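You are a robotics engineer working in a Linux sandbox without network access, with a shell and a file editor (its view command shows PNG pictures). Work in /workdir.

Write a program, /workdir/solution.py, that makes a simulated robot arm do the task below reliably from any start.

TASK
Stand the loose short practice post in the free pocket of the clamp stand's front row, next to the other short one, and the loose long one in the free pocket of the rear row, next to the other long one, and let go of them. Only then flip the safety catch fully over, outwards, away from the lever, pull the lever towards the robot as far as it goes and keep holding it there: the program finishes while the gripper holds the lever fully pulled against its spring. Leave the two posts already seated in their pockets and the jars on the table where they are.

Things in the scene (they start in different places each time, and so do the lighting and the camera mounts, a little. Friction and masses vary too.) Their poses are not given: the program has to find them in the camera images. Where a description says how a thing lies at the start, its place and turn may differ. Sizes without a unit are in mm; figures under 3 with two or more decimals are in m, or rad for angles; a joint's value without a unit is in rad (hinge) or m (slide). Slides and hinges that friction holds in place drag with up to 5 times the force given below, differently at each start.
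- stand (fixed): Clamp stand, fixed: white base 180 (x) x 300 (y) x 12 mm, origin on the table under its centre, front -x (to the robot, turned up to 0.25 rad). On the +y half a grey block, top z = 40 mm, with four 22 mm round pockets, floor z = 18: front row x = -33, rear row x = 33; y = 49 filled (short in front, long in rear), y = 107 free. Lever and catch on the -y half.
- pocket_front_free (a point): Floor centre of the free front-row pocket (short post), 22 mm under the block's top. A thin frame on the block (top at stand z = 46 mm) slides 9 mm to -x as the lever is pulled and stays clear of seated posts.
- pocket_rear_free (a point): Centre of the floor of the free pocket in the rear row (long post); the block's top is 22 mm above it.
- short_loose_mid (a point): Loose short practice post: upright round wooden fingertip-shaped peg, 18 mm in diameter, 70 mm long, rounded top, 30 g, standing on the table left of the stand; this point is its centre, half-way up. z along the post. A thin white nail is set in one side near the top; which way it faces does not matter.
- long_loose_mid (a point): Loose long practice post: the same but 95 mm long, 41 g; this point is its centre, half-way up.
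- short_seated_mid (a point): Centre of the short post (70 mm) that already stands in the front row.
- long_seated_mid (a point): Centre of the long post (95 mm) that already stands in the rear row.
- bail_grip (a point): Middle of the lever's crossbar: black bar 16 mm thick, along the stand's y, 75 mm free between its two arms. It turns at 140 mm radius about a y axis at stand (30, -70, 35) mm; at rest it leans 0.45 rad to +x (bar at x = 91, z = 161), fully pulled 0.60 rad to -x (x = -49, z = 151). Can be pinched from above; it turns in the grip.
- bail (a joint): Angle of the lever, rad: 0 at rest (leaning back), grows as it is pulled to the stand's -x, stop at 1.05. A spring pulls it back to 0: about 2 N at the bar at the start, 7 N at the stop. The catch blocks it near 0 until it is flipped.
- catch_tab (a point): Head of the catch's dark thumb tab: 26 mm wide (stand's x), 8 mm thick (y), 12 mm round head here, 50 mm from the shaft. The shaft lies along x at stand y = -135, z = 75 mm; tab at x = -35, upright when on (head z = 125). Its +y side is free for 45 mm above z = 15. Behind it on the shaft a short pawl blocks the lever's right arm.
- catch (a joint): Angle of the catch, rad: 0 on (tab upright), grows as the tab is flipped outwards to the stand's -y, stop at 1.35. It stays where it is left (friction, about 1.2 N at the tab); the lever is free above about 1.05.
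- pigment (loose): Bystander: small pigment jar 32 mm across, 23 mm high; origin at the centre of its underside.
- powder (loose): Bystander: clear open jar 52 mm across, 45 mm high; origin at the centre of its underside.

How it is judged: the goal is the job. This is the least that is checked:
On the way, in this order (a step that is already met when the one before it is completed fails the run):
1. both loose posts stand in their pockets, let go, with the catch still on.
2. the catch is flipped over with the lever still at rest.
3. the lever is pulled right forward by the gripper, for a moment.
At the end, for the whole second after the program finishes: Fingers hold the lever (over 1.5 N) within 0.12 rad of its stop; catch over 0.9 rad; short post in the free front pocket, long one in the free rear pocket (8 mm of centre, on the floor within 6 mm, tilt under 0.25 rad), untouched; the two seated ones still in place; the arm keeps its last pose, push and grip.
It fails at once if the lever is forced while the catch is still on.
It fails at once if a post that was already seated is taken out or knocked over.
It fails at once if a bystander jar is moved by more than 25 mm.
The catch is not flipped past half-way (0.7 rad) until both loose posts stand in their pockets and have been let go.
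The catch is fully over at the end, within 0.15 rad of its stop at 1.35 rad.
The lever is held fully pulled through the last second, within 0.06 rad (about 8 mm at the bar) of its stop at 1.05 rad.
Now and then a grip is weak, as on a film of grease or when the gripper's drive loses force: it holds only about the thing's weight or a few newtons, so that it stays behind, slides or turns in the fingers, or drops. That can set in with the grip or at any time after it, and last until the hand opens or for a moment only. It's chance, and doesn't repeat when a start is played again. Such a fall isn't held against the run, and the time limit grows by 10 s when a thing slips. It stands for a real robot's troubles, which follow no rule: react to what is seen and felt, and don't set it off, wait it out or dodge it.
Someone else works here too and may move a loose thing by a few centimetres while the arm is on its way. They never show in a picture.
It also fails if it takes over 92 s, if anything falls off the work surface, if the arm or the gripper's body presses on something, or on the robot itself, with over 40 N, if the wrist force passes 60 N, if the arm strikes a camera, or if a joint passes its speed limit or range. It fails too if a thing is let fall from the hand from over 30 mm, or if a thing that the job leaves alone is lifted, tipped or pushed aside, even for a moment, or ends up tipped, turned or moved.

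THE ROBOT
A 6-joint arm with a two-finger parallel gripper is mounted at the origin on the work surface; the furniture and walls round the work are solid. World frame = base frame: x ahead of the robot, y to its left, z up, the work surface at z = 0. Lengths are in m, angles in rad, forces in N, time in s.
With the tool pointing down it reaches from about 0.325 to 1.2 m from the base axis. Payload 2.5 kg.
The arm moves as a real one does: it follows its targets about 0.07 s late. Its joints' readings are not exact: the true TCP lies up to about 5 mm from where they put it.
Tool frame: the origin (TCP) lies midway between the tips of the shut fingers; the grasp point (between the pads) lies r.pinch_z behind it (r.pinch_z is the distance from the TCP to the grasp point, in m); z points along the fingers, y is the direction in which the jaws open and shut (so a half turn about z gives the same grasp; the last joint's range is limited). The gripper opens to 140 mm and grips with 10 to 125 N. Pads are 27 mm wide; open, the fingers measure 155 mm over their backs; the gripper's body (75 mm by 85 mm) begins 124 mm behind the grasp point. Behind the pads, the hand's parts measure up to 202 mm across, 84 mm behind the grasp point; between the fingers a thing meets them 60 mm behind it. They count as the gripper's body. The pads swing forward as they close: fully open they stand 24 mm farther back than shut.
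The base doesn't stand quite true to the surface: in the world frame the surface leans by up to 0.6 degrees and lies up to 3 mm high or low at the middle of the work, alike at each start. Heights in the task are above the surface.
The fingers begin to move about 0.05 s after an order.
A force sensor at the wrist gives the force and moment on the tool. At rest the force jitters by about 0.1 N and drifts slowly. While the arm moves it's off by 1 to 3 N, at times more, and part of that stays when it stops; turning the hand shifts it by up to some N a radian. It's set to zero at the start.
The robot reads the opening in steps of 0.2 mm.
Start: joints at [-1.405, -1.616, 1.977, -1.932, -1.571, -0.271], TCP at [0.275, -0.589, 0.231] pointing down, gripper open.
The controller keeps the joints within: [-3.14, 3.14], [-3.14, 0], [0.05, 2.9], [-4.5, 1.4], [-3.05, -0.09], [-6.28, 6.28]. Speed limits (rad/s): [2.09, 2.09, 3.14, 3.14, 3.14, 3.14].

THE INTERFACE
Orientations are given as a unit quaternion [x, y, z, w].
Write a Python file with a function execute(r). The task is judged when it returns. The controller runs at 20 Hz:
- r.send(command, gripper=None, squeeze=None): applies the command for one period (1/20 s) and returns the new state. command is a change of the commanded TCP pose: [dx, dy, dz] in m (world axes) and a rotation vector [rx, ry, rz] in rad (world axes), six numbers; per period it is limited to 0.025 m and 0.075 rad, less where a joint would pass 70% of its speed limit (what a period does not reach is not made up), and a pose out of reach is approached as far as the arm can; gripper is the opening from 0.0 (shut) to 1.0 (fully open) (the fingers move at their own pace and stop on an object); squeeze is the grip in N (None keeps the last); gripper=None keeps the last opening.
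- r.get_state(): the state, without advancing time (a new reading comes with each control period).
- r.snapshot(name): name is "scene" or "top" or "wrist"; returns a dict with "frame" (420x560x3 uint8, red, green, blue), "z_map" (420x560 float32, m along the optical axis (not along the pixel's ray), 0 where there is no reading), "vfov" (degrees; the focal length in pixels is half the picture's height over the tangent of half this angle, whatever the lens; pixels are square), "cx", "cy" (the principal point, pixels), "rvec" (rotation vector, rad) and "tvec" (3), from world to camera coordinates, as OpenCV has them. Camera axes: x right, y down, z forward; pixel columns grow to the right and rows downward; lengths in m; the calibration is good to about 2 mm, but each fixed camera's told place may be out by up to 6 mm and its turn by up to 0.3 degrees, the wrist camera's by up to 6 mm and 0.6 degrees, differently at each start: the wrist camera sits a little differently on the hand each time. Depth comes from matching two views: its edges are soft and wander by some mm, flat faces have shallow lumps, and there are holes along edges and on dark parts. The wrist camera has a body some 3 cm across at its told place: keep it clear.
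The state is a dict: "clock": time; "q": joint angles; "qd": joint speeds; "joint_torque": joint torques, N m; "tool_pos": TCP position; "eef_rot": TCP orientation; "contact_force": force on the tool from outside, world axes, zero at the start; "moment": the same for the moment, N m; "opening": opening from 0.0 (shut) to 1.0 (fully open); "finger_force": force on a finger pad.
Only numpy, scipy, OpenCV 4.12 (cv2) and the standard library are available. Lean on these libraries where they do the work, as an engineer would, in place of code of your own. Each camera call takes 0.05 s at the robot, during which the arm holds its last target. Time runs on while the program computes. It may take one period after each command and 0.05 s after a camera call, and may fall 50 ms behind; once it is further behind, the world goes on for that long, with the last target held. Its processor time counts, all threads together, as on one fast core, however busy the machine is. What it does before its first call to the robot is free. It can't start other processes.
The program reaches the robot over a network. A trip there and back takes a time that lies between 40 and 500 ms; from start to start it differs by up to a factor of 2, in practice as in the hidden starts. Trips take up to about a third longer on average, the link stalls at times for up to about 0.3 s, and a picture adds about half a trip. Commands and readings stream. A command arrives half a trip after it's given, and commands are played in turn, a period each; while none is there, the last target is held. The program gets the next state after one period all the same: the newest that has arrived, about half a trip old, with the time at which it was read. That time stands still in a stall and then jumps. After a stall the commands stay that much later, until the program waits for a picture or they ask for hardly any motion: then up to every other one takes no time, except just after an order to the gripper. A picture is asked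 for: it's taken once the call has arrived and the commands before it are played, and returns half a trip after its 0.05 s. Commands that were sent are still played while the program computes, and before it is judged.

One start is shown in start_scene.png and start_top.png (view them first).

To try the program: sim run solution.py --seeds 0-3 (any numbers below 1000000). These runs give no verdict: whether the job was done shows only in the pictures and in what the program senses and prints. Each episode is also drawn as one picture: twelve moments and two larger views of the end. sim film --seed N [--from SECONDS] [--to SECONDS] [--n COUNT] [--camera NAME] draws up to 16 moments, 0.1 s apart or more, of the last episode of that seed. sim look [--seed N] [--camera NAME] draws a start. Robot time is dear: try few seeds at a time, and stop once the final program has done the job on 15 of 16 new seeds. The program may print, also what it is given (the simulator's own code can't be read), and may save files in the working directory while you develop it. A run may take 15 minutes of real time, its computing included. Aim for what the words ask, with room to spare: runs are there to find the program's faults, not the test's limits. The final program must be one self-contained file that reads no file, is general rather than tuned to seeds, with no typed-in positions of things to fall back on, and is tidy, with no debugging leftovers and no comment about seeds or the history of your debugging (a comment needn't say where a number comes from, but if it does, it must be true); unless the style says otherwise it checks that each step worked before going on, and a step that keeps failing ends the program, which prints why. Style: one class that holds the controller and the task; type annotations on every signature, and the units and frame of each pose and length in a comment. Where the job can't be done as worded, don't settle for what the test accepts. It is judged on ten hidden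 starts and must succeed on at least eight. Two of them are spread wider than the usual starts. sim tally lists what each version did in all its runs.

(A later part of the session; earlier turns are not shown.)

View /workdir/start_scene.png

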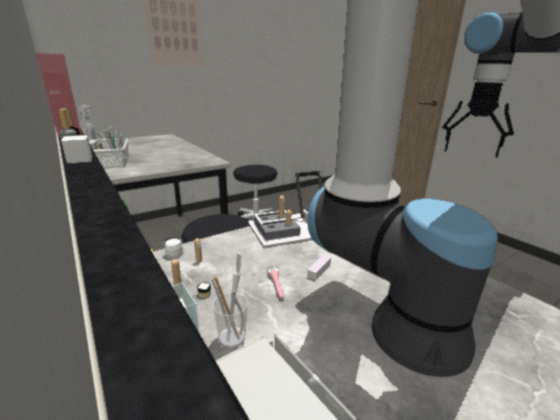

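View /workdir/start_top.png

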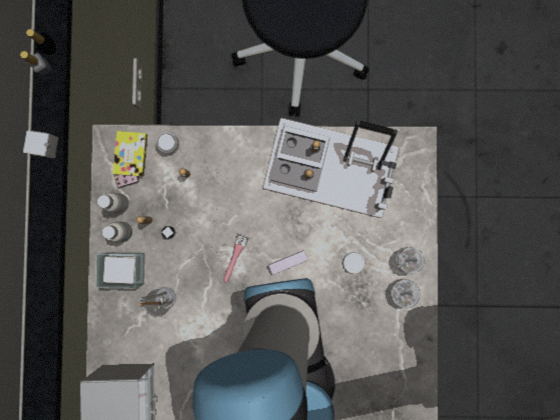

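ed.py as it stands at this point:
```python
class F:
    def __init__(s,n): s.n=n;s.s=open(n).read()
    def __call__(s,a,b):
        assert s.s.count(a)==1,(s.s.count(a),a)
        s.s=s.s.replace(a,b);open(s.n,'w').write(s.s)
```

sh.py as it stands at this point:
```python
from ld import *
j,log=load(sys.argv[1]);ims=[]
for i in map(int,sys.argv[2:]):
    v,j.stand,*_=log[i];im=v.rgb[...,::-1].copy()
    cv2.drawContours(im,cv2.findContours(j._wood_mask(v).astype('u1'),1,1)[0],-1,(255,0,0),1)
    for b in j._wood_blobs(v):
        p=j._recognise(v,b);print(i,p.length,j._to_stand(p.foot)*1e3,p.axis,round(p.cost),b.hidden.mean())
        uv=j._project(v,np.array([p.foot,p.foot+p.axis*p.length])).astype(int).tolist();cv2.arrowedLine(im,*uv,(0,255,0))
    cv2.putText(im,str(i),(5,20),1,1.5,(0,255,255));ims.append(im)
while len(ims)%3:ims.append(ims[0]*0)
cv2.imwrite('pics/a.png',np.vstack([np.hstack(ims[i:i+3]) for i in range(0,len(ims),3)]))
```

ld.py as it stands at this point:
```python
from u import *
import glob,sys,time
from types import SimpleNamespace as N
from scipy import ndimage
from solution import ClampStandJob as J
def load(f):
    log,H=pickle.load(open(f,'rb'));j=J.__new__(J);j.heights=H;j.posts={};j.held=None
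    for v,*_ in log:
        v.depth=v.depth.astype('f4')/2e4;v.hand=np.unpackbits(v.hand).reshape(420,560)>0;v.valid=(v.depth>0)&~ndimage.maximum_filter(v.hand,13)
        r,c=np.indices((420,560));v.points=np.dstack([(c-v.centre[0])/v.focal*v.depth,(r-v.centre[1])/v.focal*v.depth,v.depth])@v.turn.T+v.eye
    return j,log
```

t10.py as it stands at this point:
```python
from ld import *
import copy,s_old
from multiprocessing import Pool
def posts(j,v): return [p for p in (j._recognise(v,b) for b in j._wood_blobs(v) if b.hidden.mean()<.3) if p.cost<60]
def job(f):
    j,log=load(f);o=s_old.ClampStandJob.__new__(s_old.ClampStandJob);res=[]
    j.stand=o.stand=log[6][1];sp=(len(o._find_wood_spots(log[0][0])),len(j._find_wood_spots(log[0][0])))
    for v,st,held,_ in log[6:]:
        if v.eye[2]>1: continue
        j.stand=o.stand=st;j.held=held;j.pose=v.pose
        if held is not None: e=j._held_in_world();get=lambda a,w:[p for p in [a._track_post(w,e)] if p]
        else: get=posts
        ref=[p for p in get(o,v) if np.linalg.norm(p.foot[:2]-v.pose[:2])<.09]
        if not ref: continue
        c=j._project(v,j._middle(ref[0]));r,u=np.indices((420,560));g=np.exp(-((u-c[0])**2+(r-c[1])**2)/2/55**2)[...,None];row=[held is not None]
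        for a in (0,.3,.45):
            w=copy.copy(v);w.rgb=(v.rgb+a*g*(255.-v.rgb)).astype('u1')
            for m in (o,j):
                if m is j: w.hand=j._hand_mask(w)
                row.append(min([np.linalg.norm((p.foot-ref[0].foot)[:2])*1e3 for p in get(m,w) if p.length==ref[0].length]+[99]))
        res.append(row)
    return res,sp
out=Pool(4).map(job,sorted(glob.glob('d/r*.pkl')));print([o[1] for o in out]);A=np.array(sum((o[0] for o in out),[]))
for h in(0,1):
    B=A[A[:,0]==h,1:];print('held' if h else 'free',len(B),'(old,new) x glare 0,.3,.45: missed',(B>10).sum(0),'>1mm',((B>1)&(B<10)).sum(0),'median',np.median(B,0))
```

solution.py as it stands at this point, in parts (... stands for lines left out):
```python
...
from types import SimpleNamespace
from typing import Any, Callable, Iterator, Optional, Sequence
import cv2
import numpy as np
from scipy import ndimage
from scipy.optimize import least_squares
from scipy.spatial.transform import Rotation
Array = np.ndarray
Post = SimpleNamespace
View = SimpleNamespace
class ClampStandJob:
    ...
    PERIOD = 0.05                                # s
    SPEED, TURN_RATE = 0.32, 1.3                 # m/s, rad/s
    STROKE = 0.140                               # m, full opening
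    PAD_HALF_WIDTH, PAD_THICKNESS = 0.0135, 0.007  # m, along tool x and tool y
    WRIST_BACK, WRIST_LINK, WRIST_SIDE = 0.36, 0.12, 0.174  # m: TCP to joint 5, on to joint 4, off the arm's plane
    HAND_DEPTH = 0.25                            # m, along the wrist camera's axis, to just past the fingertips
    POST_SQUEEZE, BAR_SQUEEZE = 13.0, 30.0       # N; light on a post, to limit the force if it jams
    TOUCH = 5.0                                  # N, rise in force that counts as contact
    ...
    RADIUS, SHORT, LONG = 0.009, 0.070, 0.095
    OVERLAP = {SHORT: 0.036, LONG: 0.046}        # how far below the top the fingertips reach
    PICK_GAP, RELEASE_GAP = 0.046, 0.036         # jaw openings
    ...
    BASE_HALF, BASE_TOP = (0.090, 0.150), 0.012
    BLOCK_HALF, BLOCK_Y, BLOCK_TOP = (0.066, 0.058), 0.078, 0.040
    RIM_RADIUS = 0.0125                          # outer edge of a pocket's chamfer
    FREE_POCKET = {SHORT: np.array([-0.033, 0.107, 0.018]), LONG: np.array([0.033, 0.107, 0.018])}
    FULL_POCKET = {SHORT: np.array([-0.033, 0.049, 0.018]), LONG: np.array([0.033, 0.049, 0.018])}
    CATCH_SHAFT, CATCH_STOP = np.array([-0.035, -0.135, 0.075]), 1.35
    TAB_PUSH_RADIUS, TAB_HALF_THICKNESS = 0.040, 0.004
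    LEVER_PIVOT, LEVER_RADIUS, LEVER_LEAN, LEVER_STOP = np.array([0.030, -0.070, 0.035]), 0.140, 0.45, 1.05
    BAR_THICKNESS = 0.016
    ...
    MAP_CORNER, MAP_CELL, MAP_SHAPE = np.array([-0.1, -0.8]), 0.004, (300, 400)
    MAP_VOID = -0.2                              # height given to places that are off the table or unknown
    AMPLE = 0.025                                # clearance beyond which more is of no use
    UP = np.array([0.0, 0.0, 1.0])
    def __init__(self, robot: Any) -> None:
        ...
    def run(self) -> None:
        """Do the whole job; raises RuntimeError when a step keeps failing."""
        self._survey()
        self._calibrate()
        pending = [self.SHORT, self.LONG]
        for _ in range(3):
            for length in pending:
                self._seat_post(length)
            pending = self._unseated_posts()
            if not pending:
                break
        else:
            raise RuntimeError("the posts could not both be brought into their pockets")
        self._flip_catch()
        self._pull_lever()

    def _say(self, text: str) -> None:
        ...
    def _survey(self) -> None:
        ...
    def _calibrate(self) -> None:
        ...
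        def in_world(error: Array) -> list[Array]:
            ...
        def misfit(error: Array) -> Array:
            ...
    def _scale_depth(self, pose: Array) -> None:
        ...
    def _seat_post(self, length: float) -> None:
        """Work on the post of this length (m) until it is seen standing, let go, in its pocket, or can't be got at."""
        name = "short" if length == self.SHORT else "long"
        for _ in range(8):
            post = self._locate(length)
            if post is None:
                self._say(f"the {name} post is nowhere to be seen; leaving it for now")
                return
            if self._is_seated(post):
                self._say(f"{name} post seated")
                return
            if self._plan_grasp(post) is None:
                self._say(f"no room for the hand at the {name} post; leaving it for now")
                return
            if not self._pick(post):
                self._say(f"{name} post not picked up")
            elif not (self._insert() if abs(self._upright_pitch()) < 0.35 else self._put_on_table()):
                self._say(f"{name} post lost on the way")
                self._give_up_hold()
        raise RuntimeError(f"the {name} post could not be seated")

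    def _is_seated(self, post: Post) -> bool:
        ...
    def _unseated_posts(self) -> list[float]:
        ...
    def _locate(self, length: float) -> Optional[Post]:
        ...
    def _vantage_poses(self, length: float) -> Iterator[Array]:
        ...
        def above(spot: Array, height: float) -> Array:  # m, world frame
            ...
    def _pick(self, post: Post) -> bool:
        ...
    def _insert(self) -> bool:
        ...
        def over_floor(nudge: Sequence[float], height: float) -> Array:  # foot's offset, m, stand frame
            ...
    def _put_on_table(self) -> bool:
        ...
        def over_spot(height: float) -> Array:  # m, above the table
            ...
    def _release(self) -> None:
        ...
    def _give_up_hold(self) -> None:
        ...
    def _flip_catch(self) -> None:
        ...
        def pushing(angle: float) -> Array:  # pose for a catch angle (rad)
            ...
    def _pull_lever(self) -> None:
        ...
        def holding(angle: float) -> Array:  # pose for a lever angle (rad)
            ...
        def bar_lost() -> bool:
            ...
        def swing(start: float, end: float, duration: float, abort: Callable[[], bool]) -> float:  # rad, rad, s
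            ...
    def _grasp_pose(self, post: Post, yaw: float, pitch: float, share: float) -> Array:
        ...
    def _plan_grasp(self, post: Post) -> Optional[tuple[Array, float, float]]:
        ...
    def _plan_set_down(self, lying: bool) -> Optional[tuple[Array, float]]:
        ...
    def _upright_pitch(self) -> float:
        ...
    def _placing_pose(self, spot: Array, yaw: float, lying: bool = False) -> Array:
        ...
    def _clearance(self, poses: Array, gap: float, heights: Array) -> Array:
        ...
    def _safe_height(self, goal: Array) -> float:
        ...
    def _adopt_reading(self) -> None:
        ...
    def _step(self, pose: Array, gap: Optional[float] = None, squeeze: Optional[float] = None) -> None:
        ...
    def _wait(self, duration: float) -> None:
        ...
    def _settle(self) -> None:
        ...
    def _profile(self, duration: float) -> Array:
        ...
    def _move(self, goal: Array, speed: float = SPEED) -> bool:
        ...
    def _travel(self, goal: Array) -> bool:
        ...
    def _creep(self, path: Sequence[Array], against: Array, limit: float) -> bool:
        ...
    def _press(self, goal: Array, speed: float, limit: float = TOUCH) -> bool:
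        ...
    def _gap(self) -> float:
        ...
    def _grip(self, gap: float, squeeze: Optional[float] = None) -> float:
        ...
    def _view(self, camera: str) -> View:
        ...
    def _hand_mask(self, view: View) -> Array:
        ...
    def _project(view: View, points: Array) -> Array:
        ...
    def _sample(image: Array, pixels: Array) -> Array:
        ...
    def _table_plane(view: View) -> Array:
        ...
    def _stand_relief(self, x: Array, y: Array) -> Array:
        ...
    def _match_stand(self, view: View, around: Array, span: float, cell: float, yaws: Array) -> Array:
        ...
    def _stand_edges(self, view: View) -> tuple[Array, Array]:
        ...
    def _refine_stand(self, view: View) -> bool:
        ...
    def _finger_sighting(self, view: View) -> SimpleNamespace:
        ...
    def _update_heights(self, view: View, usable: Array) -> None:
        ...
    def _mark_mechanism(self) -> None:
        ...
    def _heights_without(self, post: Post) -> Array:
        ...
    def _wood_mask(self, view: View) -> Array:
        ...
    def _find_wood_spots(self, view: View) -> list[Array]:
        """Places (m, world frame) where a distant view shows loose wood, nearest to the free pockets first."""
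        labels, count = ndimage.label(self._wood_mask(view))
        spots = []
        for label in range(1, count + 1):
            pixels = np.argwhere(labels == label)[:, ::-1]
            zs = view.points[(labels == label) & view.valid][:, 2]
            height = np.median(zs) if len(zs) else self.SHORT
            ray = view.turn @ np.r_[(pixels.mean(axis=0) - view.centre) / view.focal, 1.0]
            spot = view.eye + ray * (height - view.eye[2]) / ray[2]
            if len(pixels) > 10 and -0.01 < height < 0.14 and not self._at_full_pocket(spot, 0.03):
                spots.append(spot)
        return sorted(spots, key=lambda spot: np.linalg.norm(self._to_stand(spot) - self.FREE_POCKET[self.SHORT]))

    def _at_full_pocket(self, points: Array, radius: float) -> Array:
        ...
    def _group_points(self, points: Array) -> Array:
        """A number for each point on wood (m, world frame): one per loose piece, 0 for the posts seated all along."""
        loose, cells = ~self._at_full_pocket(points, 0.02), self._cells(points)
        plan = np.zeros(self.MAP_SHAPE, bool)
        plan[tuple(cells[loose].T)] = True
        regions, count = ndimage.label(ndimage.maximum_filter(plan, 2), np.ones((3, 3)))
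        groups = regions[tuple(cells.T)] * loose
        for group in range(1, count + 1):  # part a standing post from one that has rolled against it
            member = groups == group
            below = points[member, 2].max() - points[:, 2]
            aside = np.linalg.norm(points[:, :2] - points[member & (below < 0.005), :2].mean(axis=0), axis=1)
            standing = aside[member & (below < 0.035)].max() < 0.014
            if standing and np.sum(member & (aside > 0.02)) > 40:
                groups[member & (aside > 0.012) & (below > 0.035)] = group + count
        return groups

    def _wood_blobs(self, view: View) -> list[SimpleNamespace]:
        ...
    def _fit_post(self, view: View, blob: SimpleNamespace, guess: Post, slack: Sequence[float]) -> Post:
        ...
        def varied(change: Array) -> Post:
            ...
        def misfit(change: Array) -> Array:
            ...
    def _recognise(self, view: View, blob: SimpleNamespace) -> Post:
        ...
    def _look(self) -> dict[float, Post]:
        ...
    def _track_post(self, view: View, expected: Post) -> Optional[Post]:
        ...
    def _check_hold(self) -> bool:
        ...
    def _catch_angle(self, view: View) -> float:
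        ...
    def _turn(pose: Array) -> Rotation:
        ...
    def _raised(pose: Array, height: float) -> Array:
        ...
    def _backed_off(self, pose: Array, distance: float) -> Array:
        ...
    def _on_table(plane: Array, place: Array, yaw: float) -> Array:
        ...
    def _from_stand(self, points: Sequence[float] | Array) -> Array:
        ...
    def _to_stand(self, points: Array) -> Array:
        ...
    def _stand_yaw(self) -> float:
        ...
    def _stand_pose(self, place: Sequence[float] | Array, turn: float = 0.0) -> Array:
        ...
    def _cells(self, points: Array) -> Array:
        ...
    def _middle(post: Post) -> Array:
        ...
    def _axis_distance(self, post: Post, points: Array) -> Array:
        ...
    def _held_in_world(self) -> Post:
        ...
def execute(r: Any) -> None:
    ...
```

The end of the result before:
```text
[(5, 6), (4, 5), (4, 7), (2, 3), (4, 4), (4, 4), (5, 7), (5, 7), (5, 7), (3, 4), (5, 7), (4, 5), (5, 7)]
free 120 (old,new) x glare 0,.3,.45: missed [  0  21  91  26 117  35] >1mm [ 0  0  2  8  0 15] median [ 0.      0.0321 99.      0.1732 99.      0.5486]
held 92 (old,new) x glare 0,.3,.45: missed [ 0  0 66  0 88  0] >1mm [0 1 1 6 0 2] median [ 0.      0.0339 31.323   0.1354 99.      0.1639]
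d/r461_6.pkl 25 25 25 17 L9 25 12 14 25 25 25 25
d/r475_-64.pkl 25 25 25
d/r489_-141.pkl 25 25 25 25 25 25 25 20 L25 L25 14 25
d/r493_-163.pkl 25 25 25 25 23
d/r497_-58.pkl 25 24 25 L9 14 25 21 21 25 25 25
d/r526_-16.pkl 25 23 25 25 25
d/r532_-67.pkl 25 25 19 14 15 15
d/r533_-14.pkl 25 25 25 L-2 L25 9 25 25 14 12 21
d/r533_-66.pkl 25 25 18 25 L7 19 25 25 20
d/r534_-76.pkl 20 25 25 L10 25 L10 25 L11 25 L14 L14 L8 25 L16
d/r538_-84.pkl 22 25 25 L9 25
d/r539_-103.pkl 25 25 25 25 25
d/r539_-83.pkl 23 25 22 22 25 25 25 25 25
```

```bash
cd /workdir; cat > t11.py <<'E'
exec(open('t10.py').read().split('def job')[0])
def job(f):
    j,log=load(f);o=s_old.ClampStandJob.__new__(s_old.ClampStandJob);res=[]
    j.stand=log[6][1];res.append(f+' '+str((np.array(j._find_wood_spots(log[0][0]))[:5]*1e3).astype(int).tolist()))
    for i,(v,st,held,_) in enumerate(log):
        if i<6 or v.eye[2]>1 or held is not None: continue
        j.stand=o.stand=st;ref=[p for p in posts(o,v) if np.linalg.norm(p.foot[:2]-v.pose[:2])<.09]
        if not ref: continue
        v.hand=j._hand_mask(v);e=ref[0]
        if not any(p.length==e.length for p in posts(j,v)):
            t=j._track_post(v,e);res.append(f'   #{i} tips above top {(v.pose[2]-e.foot[2]-e.length*e.axis[2])*1e3:.0f} track err {np.linalg.norm(t.foot-e.foot)*1e3:.1f}')
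    return res
for r in Pool(4).map(job,sorted(glob.glob('d/r*.pkl'))): print(*r,sep='\n')
E
OMP_NUM_THREADS=1 python3 t11.py
```

```text
d/r461_6.pkl [[521, 209, 60], [530, 333, 28], [536, 347, 38], [518, 422, 29], [590, 412, 28]]
   #6 tips above top -36 track err 0.5
   #10 tips above top -1 track err 1.1
   #15 tips above top -36 track err 0.8
   #22 tips above top -46 track err 0.3
d/r475_-64.pkl [[386, 214, 45], [577, 153, 55], [195, 343, 56], [514, 429, 29], [588, 418, 30]]
   #8 tips above top -36 track err 0.3
d/r489_-141.pkl [[384, 241, 48], [459, 355, 48], [506, 417, 19], [580, 408, 24], [553, 421, 21]]
   #26 tips above top -46 track err 0.5
d/r493_-163.pkl [[494, 210, 70], [584, 319, 37], [194, 336, 95]]
   #15 tips above top -46 track err 0.3
d/r497_-58.pkl [[397, 173, 73], [547, 243, 48], [512, 415, 26], [589, 407, 29]]
   #7 tips above top -36 track err 0.4
d/r526_-16.pkl [[461, 204, 40], [357, 334, 81], [513, 423, 22], [589, 415, 19]]
   #6 tips above top -35 track err 0.4
   #15 tips above top -46 track err 0.6
d/r532_-67.pkl [[434, 278, 49], [400, 312, 53], [514, 423, 28], [584, 415, 29], [531, 433, 32]]
   #8 tips above top -36 track err 0.3
   #15 tips above top -46 track err 0.3
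d/r533_-14.pkl [[438, 221, 74], [470, 304, 46], [592, 408, 39], [517, 422, 34], [580, 439, 33]]
   #6 tips above top -36 track err 0.4
   #15 tips above top -3 track err 0.3
   #27 tips above top -46 track err 0.5
d/r533_-66.pkl [[434, 278, 49], [400, 312, 53], [514, 423, 28], [584, 415, 29], [531, 433, 32]]
   #6 tips above top -36 track err 0.4
   #12 tips above top -1 track err 0.7
   #17 tips above top -36 track err 0.4
d/r534_-76.pkl [[547, 128, 72], [386, 215, 52], [596, 411, 24], [204, 333, 78]]
   #7 tips above top -36 track err 0.5
d/r538_-84.pkl [[414, 132, 49], [380, 291, 62], [590, 413, 21], [512, 424, 28], [537, 431, 28]]
d/r539_-103.pkl [[583, 100, 46], [573, 246, 39], [587, 407, 20], [513, 419, 24], [193, 335, 68]]
d/r539_-83.pkl [[414, 132, 49], [380, 291, 62], [590, 413, 21], [512, 424, 28], [537, 431, 28]]
   #16 tips above top -0 track err 0.1
   #21 tips above top -36 track err 0.5
```

```bash
cd /workdir; python3 - <<'E'
from ed import F
rep=F('solution.py')
rep("""            if len(pixels) > 10 and -0.01""","""            new = all(np.linalg.norm((spot - other)[:2]) > 0.025 for other in spots)
            if new and len(pixels) > 10 and -0.01""")
E
awk 'length>120' solution.py; md5sum solution.py; sim run solution.py --seeds 103,106,200,201; sim run solution.py --seeds 202-205
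```

```text
f013c492a918eb76de1d2ac61d11a2c4  solution.py
seed 103: ran (50.11 s, 1.79 s of it while the program computed)
  peaks (forces smoothed over 0.04 s; joint_speed as a share of its limit): {'wrist_N': 20.13, 'joint_speed': 0.46}; upsets: ['short_loose was moved 18 mm at 3.6 s']
  printed:
    [ 19.2 s] short post seated
    [ 33.1 s] long post seated
    [ 41.2 s] catch seen at 1.36 rad
    [ 48.8 s] lever held at its stop
seed 106: ran (50.94 s, 1.79 s of it while the program computed)
  peaks (forces smoothed over 0.04 s; joint_speed as a share of its limit): {'wrist_N': 23.26, 'joint_speed': 0.45}
  printed:
    [ 21.3 s] short post seated
    [ 34.1 s] long post seated
    [ 42.1 s] catch seen at 1.35 rad
    [ 49.6 s] lever held at its stop
seed 200: ran (50.91 s, 1.77 s of it while the program computed)
  peaks (forces smoothed over 0.04 s; joint_speed as a share of its limit): {'wrist_N': 24.78, 'joint_speed': 0.45}
  printed:
    [ 19.3 s] short post seated
    [ 34.1 s] long post seated
    [ 42.2 s] catch seen at 1.35 rad
    [ 49.5 s] lever held at its stop
seed 201: ran (49.56 s, 1.77 s of it while the program computed)
  peaks (forces smoothed over 0.04 s; joint_speed as a share of its limit): {'wrist_N': 20.58, 'joint_speed': 0.45}
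  printed:
    [ 19.6 s] short post seated
    [ 33.2 s] long post seated
    [ 40.8 s] catch seen at 1.36 rad
    [ 48.2 s] lever held at its stop
seed 103 drawn, picture: /workdir/pics/film_45_103.png
seed 106 drawn, picture: /workdir/pics/film_45_106.png
seed 200 drawn, picture: /workdir/pics/film_45_200.png
seed 201 drawn, picture: /workdir/pics/film_45_201.png
4 run
seed 202: ran (50.33 s, 1.71 s of it while the program computed)
  peaks (forces smoothed over 0.04 s; joint_speed as a share of its limit): {'wrist_N': 20.09, 'joint_speed': 0.45}
  printed:
    [ 20.9 s] short post seated
    [ 33.6 s] long post seated
    [ 41.6 s] catch seen at 1.36 rad
    [ 49.0 s] lever held at its stop
seed 203: ran (47.95 s, 3.01 s of it while the program computed)
  peaks (forces smoothed over 0.04 s; joint_speed as a share of its limit): {'wrist_N': 2.87, 'joint_speed': 0.43}; upsets: ['short_loose was moved 23 mm at 7.4 s']
  printed:
    [ 12.3 s] short post not picked up
    [ 15.4 s] short post not picked up
    [ 22.3 s] short post not picked up
    [ 27.0 s] short post not picked up
    [ 33.6 s] short post not picked up
    [ 36.7 s] short post not picked up
    [ 43.5 s] short post not picked up
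    [ 46.6 s] short post not picked up
    Stopped: the short post could not be seated
seed 204: ran (48.98 s, 1.68 s of it while the program computed)
  peaks (forces smoothed over 0.04 s; joint_speed as a share of its limit): {'wrist_N': 22.77, 'joint_speed': 0.46}
  printed:
    [ 19.1 s] short post seated
    [ 32.7 s] long post seated
    [ 40.1 s] catch seen at 1.35 rad
    [ 47.6 s] lever held at its stop
seed 205: ran (50.36 s, 1.57 s of it while the program computed)
  peaks (forces smoothed over 0.04 s; joint_speed as a share of its limit): {'wrist_N': 21.45, 'joint_speed': 0.45}; upsets: ['short_loose was moved 21 mm at 7.9 s']
  printed:
    [ 19.8 s] short post seated
    [ 33.7 s] long post seated
    [ 41.5 s] catch seen at 1.35 rad
    [ 49.0 s] lever held at its stop
seed 202 drawn, picture: /workdir/pics/film_49_202.png
seed 203 drawn, picture: /workdir/pics/film_49_203.png
seed 204 drawn, picture: /workdir/pics/film_49_204.png
seed 205 drawn, picture: /workdir/pics/film_49_205.png
4 run
```

```bash
cd /workdir; cat > stop.py <<'E'

Dev0=Dev
class Dev(Dev0):
    def _plan_grasp(s,p):
        if s.state['clock']>15: raise RuntimeError('stop')
        return super()._plan_grasp(p)
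E
cat solution.py devtail.py stop.py > dev.py; sim run dev.py --seeds 203 | tee o.txt | grep 'seed\|look\|grasp (\|track\|mount\|pkl'; python3 sh.py $(grep -o '/workdir/d/r.*pkl' o.txt) 6 7 8 9 10 11
```

View /workdir/pics/a.png

```text
seed 203: ran (20.83 s, 1.23 s of it while the program computed)
    [  6.7 s] scale 1.0020 mount [-1.47 -1.41 -4.7  -3.37  0.1  -1.03] stand [529.91 -70.15  -0.37] -0.132
    [  8.0 s]   look#6 0.095 [-46.93 307.39  -0.97] [ 0. -0.  1.] c13 | 0.07 [-51.77 279.36  -0.17] [ 0. -0.  1.] c5
    [  8.0 s]   grasp (array([0.52, 0.21, 0.03, 1.22, 0.  ]), np.float64(0.62), 0.046)
    [  8.0 s]   grasp (array([0.52, 0.21, 0.03, 1.22, 0.  ]), np.float64(0.62), 0.046)
    [ 10.2 s]   look#7 0.07 [-51.39 279.01  -0.5 ] [ 0. -0.  1.] c23 | 0.095 [-46.43 306.61  -0.29] [ 0. -0.  1.] c5
    [ 11.8 s]   track#8 gap 46.0 None
    [ 12.6 s]   look#9 
    [ 14.6 s]   look#10 0.07 [-52.39 279.2   -0.76] [ 0. -0.  1.] c14 | 0.095 [-47.26 306.89  -0.23] [ 0. -0.  1.] c12
    [ 14.6 s]   grasp (array([0.51, 0.21, 0.03, 1.22, 0.  ]), np.float64(0.62), 0.046)
    [ 14.6 s]   grasp (array([0.51, 0.21, 0.03, 1.22, 0.  ]), np.float64(0.62), 0.046)
    [ 16.7 s]   look#11 0.07 [-51.34 278.88  -0.8 ] [ 0. -0.  1.] c22 | 0.095 [-46.43 306.56  -0.44] [ 0. -0.  1.] c3
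    [ 18.5 s]   track#12 gap 46.0 None
    [ 19.4 s]   look#13 0.07 [-51.47 279.12  -0.69] [ 0. -0.  1.] c15 | 0.095 [-46.32 306.47  -0.22] [ 0. -0.  1.] c4
    /workdir/d/r529_-70.pkl
seed 203 drawn, picture: /workdir/pics/film_50_203.png
6 0.07 [-51.7639 279.3584  -0.157 ] [ 0.0026 -0.0031  1.    ] 5 0.0
6 0.095 [-46.8983 307.3748  -0.808 ] [ 0.0025 -0.0035  1.    ] 12 0.0
7 0.07 [-51.3896 279.0216  -0.475 ] [ 0.0022 -0.003   1.    ] 23 0.28125
7 0.095 [-46.429  306.6002  -0.3097] [ 0.0025 -0.0034  1.    ] 5 0.0
8 0.07 [-271.1438  314.2454    3.2809] [ 0.6118 -0.7904  0.0304] 177 0.34375
8 0.095 [-45.5813 308.7159  12.5259] [-0.0362 -0.1441  0.9889] 156 0.34375
9 0.07 [-52.6373 275.1071  51.3983] [0.2643 0.6931 0.6706] 116 0.0
10 0.07 [-52.3884 279.2027  -0.7329] [ 0.0023 -0.0032  1.    ] 14 0.0
10 0.095 [-47.2665 306.858   -0.3251] [ 0.002  -0.0039  1.    ] 11 0.0
11 0.07 [-51.3409 278.889   -0.7801] [ 0.0021 -0.0029  1.    ] 22 0.25
11 0.095 [-46.4302 306.558   -0.4175] [ 0.0024 -0.0032  1.    ] 3 0.0
```

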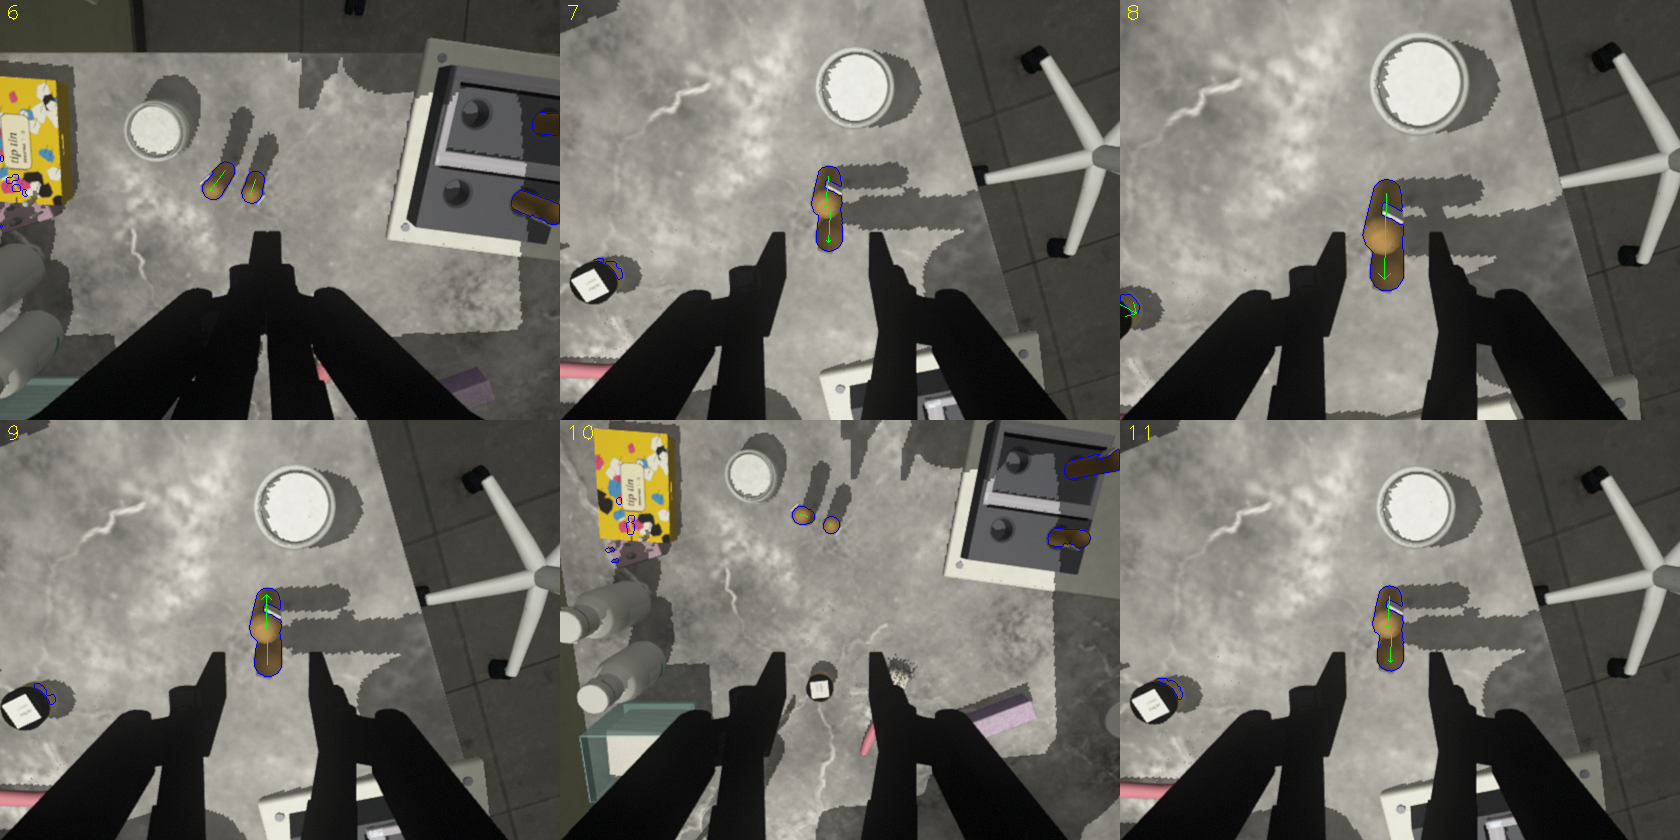

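```bash
cd /workdir; cp solution.py s_old.py; python3 - <<'E'
from ed import F
rep=F('solution.py')
rep("# part a standing post from one that has rolled against it","# part a standing post from another that stands or lies right beside it")
rep("""            if standing and np.sum(member & (aside > 0.02)) > 40:
                groups[member & (aside > 0.012) & (below > 0.035)] = group + count
""","""            centred = points[member] - points[member].mean(axis=0)
            girth = np.linalg.norm(centred @ np.linalg.eigh(centred.T @ centred)[1][:, :2], axis=1)
            if (standing or np.percentile(girth, 95) > 0.013) and np.sum(member & (aside > 0.02)) > 40:
                groups[member & (aside > 0.012)] = group + count
""")
rep("""        for _ in range(8):
            post = self._locate(length)""","""        misses = 0
        for _ in range(8):
            post = self._locate(length)""")
rep("""                self._say(f"{name} post not picked up")
""","""                self._say(f"{name} post not picked up")
                misses += 1
                if misses == 2:  # the other post may be in the way
                    return
""")
E
python3 sh.py d/r529_-70.pkl 7 8 9 12 13; python3 - <<'E'
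from ld import *
j,log=load('d/r529_-70.pkl');j.stand=log[7][1];j.pose=log[7][0].pose;j._view=lambda c:log[7][0];e=j._look()[.07]
for i in (8,12): t=j._track_post(log[i][0],e);print(t and ((t.foot-e.foot)*1e3,t.cost))
E
sed -i 's/for a in (0,.3,.45)/for a in (0,)/; s/if m is j: w.hand=j._hand_mask(w)/pass/' t10.py; OMP_NUM_THREADS=1 python3 t10.py
sed 's/pending = \[self.SHORT, self.LONG\]/pending = [self.LONG, self.SHORT]/' solution.py > swap.py; sim run swap.py --seeds 203 & sleep 1; wait; md5sum solution.py; sim run solution.py --seeds 203,300,301,302
```

```text
7 0.07 [-51.3896 279.0216  -0.475 ] [ 0.0022 -0.003   1.    ] 23 0.28125
7 0.095 [-46.429  306.6002  -0.3097] [ 0.0025 -0.0034  1.    ] 5 0.0
8 0.07 [-271.1438  314.2454    3.2809] [ 0.6118 -0.7904  0.0304] 177 0.34375
8 0.095 [-46.1186 306.3867  -0.3536] [ 0.0025 -0.0033  1.    ] 4 0.0
8 0.07 [-51.6313 277.936   -0.4491] [ 0.0025 -0.0031  1.    ] 20 0.3125
9 0.095 [-46.2788 306.5217  -0.2123] [ 0.0024 -0.0033  1.    ] 3 0.0
9 0.07 [-51.4141 279.1849  -0.4215] [ 0.0023 -0.0031  1.    ] 12 0.0
12 0.07 [-227.8621  272.4207    5.2519] [-0.6069 -0.224  -0.7626] 174 0.3125
12 0.095 [-46.1003 306.4577  -0.5695] [ 0.0025 -0.0032  1.    ] 5 0.0
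12 0.07 [-51.1245 277.2435   0.025 ] [ 0.0023 -0.003   1.    ] 22 0.40625
13 0.095 [-226.8454  271.0457    1.4349] [-0.5604 -0.1285 -0.8182] 220 0.0
13 0.07 [-51.4665 279.1304  -0.6679] [ 0.0024 -0.0031  1.    ] 15 0.0
13 0.095 [-46.3212 306.469   -0.2035] [ 0.0025 -0.0033  1.    ] 4 0.0
(array([ -2.9468, -12.1847,   0.7269]), np.float64(7.408404190983083))
(array([ -4.8123, -11.2278,   1.0867]), np.float64(8.03150106900465))
[(5, 5), (5, 5), (7, 7), (3, 3), (4, 4), (4, 4), (6, 6), (6, 6), (6, 6), (6, 6), (4, 4), (7, 7), (5, 5), (7, 7)]
free 127 (old,new) x glare 0,.3,.45: missed [0 0] >1mm [0 0] median [0. 0.]
held 92 (old,new) x glare 0,.3,.45: missed [0 0] >1mm [0 0] median [0. 0.]
seed 203: ran (49.88 s, 1.72 s of it while the program computed)
  peaks (forces smoothed over 0.04 s; joint_speed as a share of its limit): {'wrist_N': 22.18, 'joint_speed': 0.45}; upsets: ['short_loose was moved 23 mm at 7.5 s']
  printed:
    [ 20.8 s] long post seated
    [ 33.6 s] short post seated
    [ 40.9 s] catch seen at 1.36 rad
    [ 48.5 s] lever held at its stop
seed 203 drawn, picture: /workdir/pics/film_51_203.png
1 run
771bdf619e2e2147927ac735b710553d  solution.py
seed 203: ran (50.03 s, 1.49 s of it while the program computed)
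  peaks (forces smoothed over 0.04 s; joint_speed as a share of its limit): {'wrist_N': 22.06, 'joint_speed': 0.45}; upsets: ['short_loose was moved 23 mm at 7.4 s']
  printed:
    [ 20.9 s] short post seated
    [ 33.6 s] long post seated
    [ 41.0 s] catch seen at 1.36 rad
    [ 48.7 s] lever held at its stop
seed 300: ran (51.04 s, 1.82 s of it while the program computed)
  peaks (forces smoothed over 0.04 s; joint_speed as a share of its limit): {'wrist_N': 24.91, 'joint_speed': 0.45}; upsets: ['short_loose was moved 15 mm at 3.9 s']
  printed:
    [ 18.9 s] short post seated
    [ 33.7 s] long post seated
    [ 41.8 s] catch seen at 1.35 rad
    [ 49.7 s] lever held at its stop
seed 301: ran (43.34 s, 1.86 s of it while the program computed)
  peaks (forces smoothed over 0.04 s; joint_speed as a share of its limit): {'wrist_N': 45.19, 'joint_speed': 0.49}; upsets: ['short_loose was moved 23 mm at 7.6 s']
  printed:
    [ 20.1 s] short post seated
    [ 34.0 s] the post met the pocket's rim
    [ 35.7 s] the post met the pocket's rim
    [ 38.0 s] the post met the pocket's rim
    Stopped: the arm does not reach its target
seed 302: ran (51.13 s, 1.86 s of it while the program computed)
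  peaks (forces smoothed over 0.04 s; joint_speed as a share of its limit): {'wrist_N': 19.33, 'joint_speed': 0.45}; upsets: ['short_loose was moved 35 mm at 4.3 s']
  printed:
    [ 20.5 s] short post seated
    [ 34.2 s] long post seated
    [ 42.5 s] catch seen at 1.36 rad
    [ 49.8 s] lever held at its stop
seed 203 drawn, picture: /workdir/pics/film_55_203.png
seed 300 drawn, picture: /workdir/pics/film_55_300.png
seed 301 drawn, picture: /workdir/pics/film_55_301.png
seed 302 drawn, picture: /workdir/pics/film_55_302.png
4 run
```

```bash
cd /workdir; p=$(sim film --seed 301 --from 24 --to 39 --n 16 --camera wrist | grep -o '/workdir.*png'); cp $p pics/a.png
```

View /workdir/pics/a.png

View /workdir/pics/film_55_301.png

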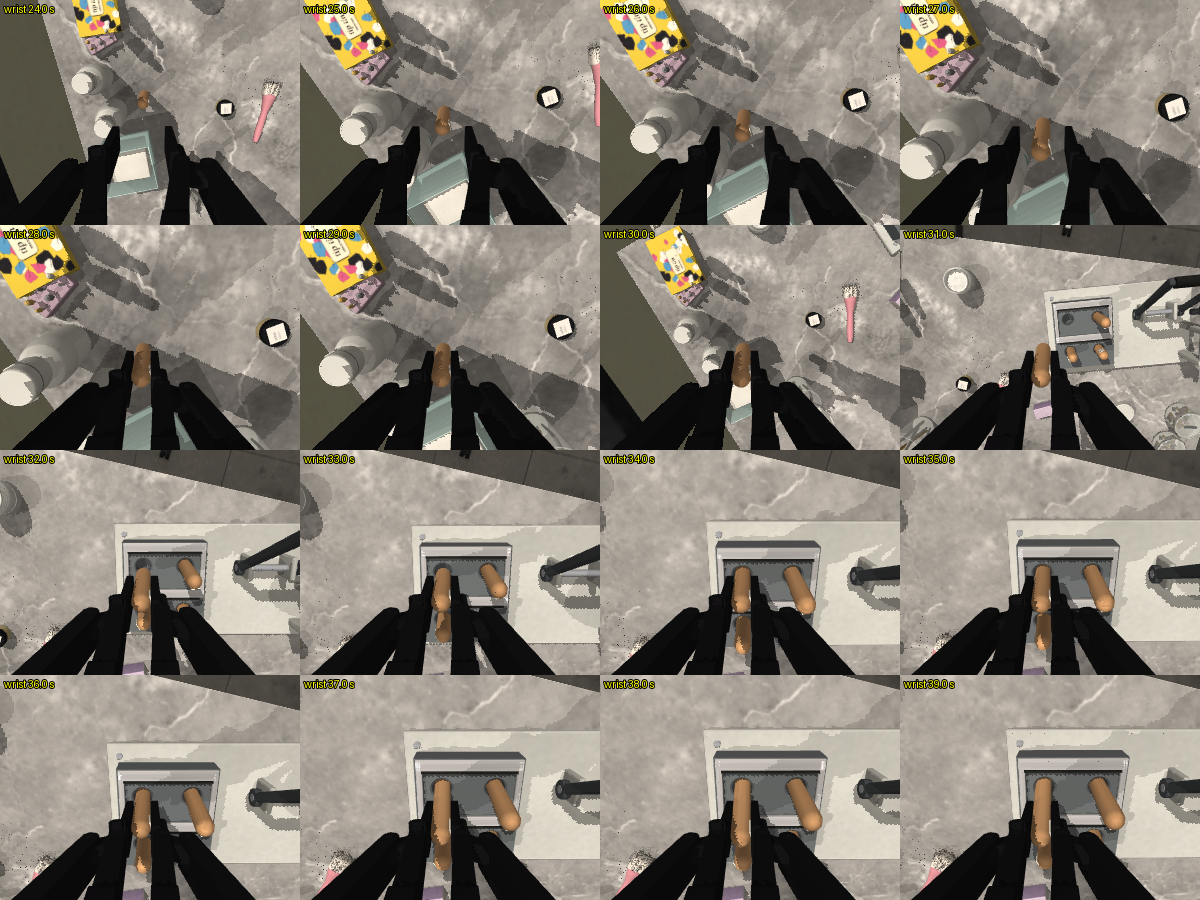

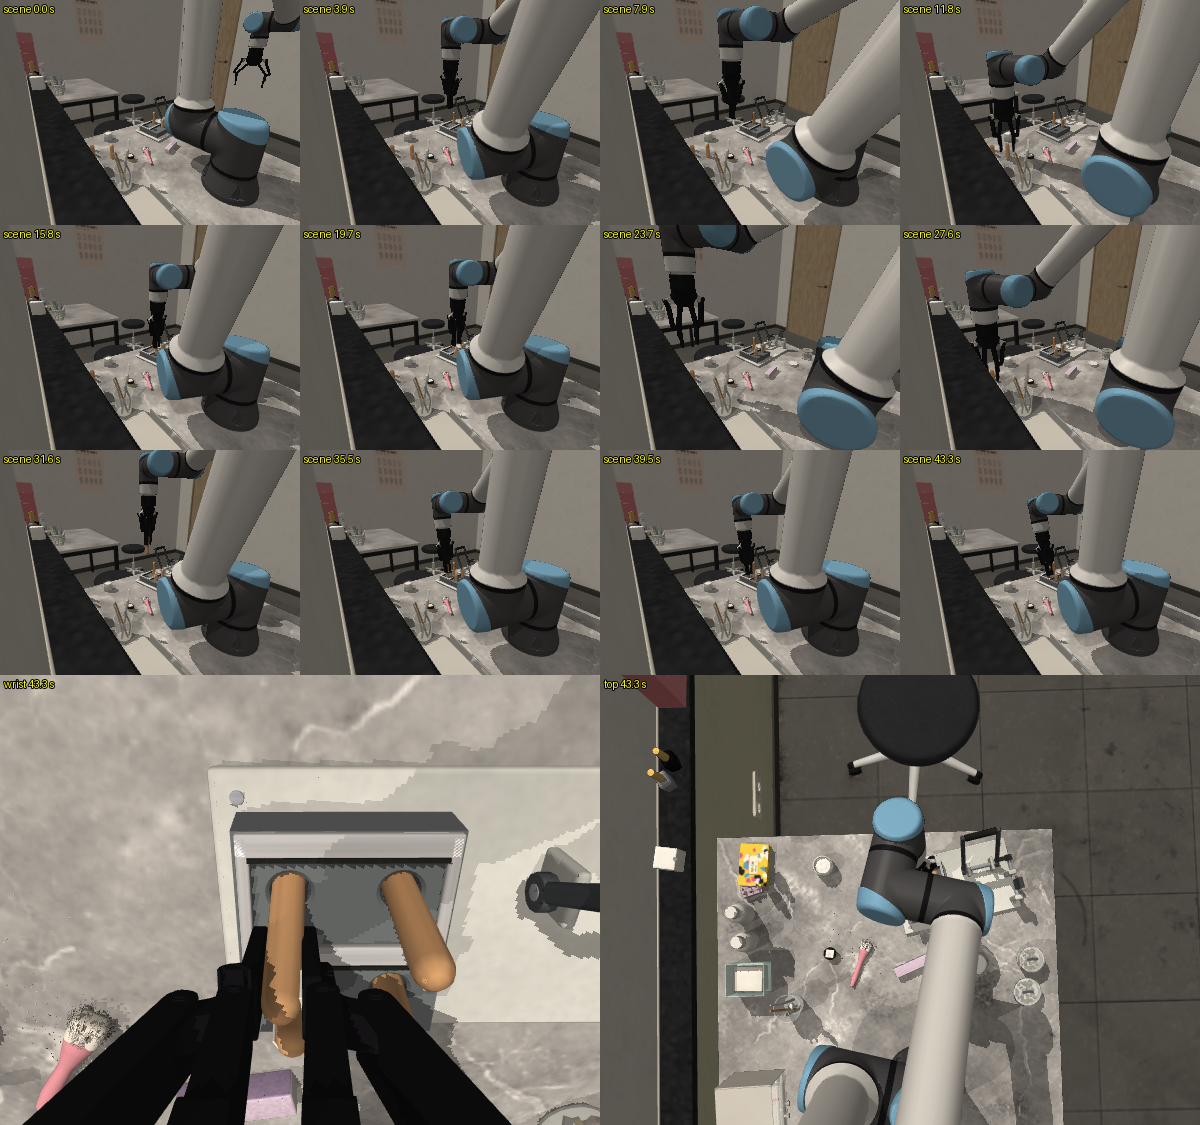

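```bash
cd /workdir; cat > stop.py <<'E'

Dev0=Dev
class Dev(Dev0):
    def _insert(s):
        if s.held.length<.08: return super()._insert()
        for h in (.06,.045,.035,.03,.03,.03,.025,.02,.014,.008,.008):
            s._travel(s._placing_pose(s._from_stand([.033,.107,.04+h]),s._stand_yaw()));s._track_post(s._view('wrist'),s._held_in_world())
        raise RuntimeError
E
cat solution.py devtail.py stop.py > dev.py; sim run dev.py --seeds 301 | tee o.txt | grep 'seed\|look\|track\|mount\|pkl'
```

```text
seed 301: ran (38.24 s, 1.64 s of it while the program computed)
    [  6.6 s] scale 0.9953 mount [ 0.35 -2.5  -2.78  0.51  2.81  0.36] stand [488.28 -90.6    1.78] 0.215
    [  8.3 s]   look#6 0.07 [ -3.05 401.03  -0.45] [ 0. -0.  1.] c9 | 0.095 [ -8.49 473.98  -0.81] [ 0. -0.  1.] c8
    [  9.8 s]   look#7 0.07 [ -3.11 401.23  -1.02] [ 0. -0.  1.] c8
    [ 11.5 s]   track#8 gap 46.0 [-0.11  0.01  0.03] [ 0.01 -0.   -1.  ] c3
    [ 12.7 s]   track#9 gap 17.6 [-0.11  0.06  0.24] [ 0.01  0.   -1.  ] c2
    [ 15.2 s]   track#10 gap 16.8 [-0.4  -0.12  3.11] [ 0.02  0.   -1.  ] c5
    [ 15.8 s]   track#11 gap 16.8 [-0.49 -0.17  3.15] [ 0.02  0.   -1.  ] c3
    [ 19.7 s]   look#12 0.07 [-34.1  107.03  17.45] [0.03 0.   1.  ] c6
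    [ 22.7 s]   look#13 0.095 [ -9.01 474.1   -0.98] [ 0. -0.  1.] c6
    [ 25.5 s]   look#14 0.095 [ -8.92 473.75  -0.79] [ 0. -0.  1.] c5
    [ 27.5 s]   track#15 gap 46.0 [-0.21 -0.12 -0.12] [ 0. -0. -1.] c4
    [ 28.7 s]   track#16 gap 17.3 [-0.3  -0.06  0.23] [ 0.  0. -1.] c3
    [ 32.2 s]   track#17 gap 17.3 [-0.6  -0.23  0.37] [ 0.  0. -1.] c3
    [ 32.8 s]   track#18 gap 17.3 [-0.58 -0.48  0.21] [ 0.    0.01 -1.  ] c3
    [ 33.3 s]   track#19 gap 17.3 [  7.9    0.54 -31.48] [-0.01  0.07 -1.  ] c86
    [ 33.8 s]   track#20 gap 17.3 [-0.78 -0.7   0.15] [ 0.  0. -1.] c6
    [ 34.1 s]   track#21 gap 17.3 [  7.09   0.27 -28.55] [-0.03  0.08 -1.  ] c87
    [ 34.4 s]   track#22 gap 17.3 [  5.85   0.08 -23.21] [-0.11  0.08 -0.99] c83
    [ 35.0 s]   track#23 gap 17.3 [  5.89   0.09 -23.81] [-0.11  0.07 -0.99] c91
    [ 35.5 s]   track#24 gap 17.3 [  5.36   0.27 -21.67] [-0.1   0.07 -0.99] c88
    [ 36.0 s]   track#25 gap 17.3 [ 0.33 -0.25 -2.57] [-0.03  0.04 -1.  ] c77
    [ 36.6 s]   track#26 gap 17.3 [  4.06   0.12 -16.61] [-0.09  0.04 -1.  ] c57
    [ 36.9 s]   track#27 gap 17.3 [  3.47  -0.13 -14.47] [-0.07  0.07 -0.99] c72
    /workdir/d/r488_-90.pkl
seed 301 drawn, picture: /workdir/pics/film_56_301.png
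```

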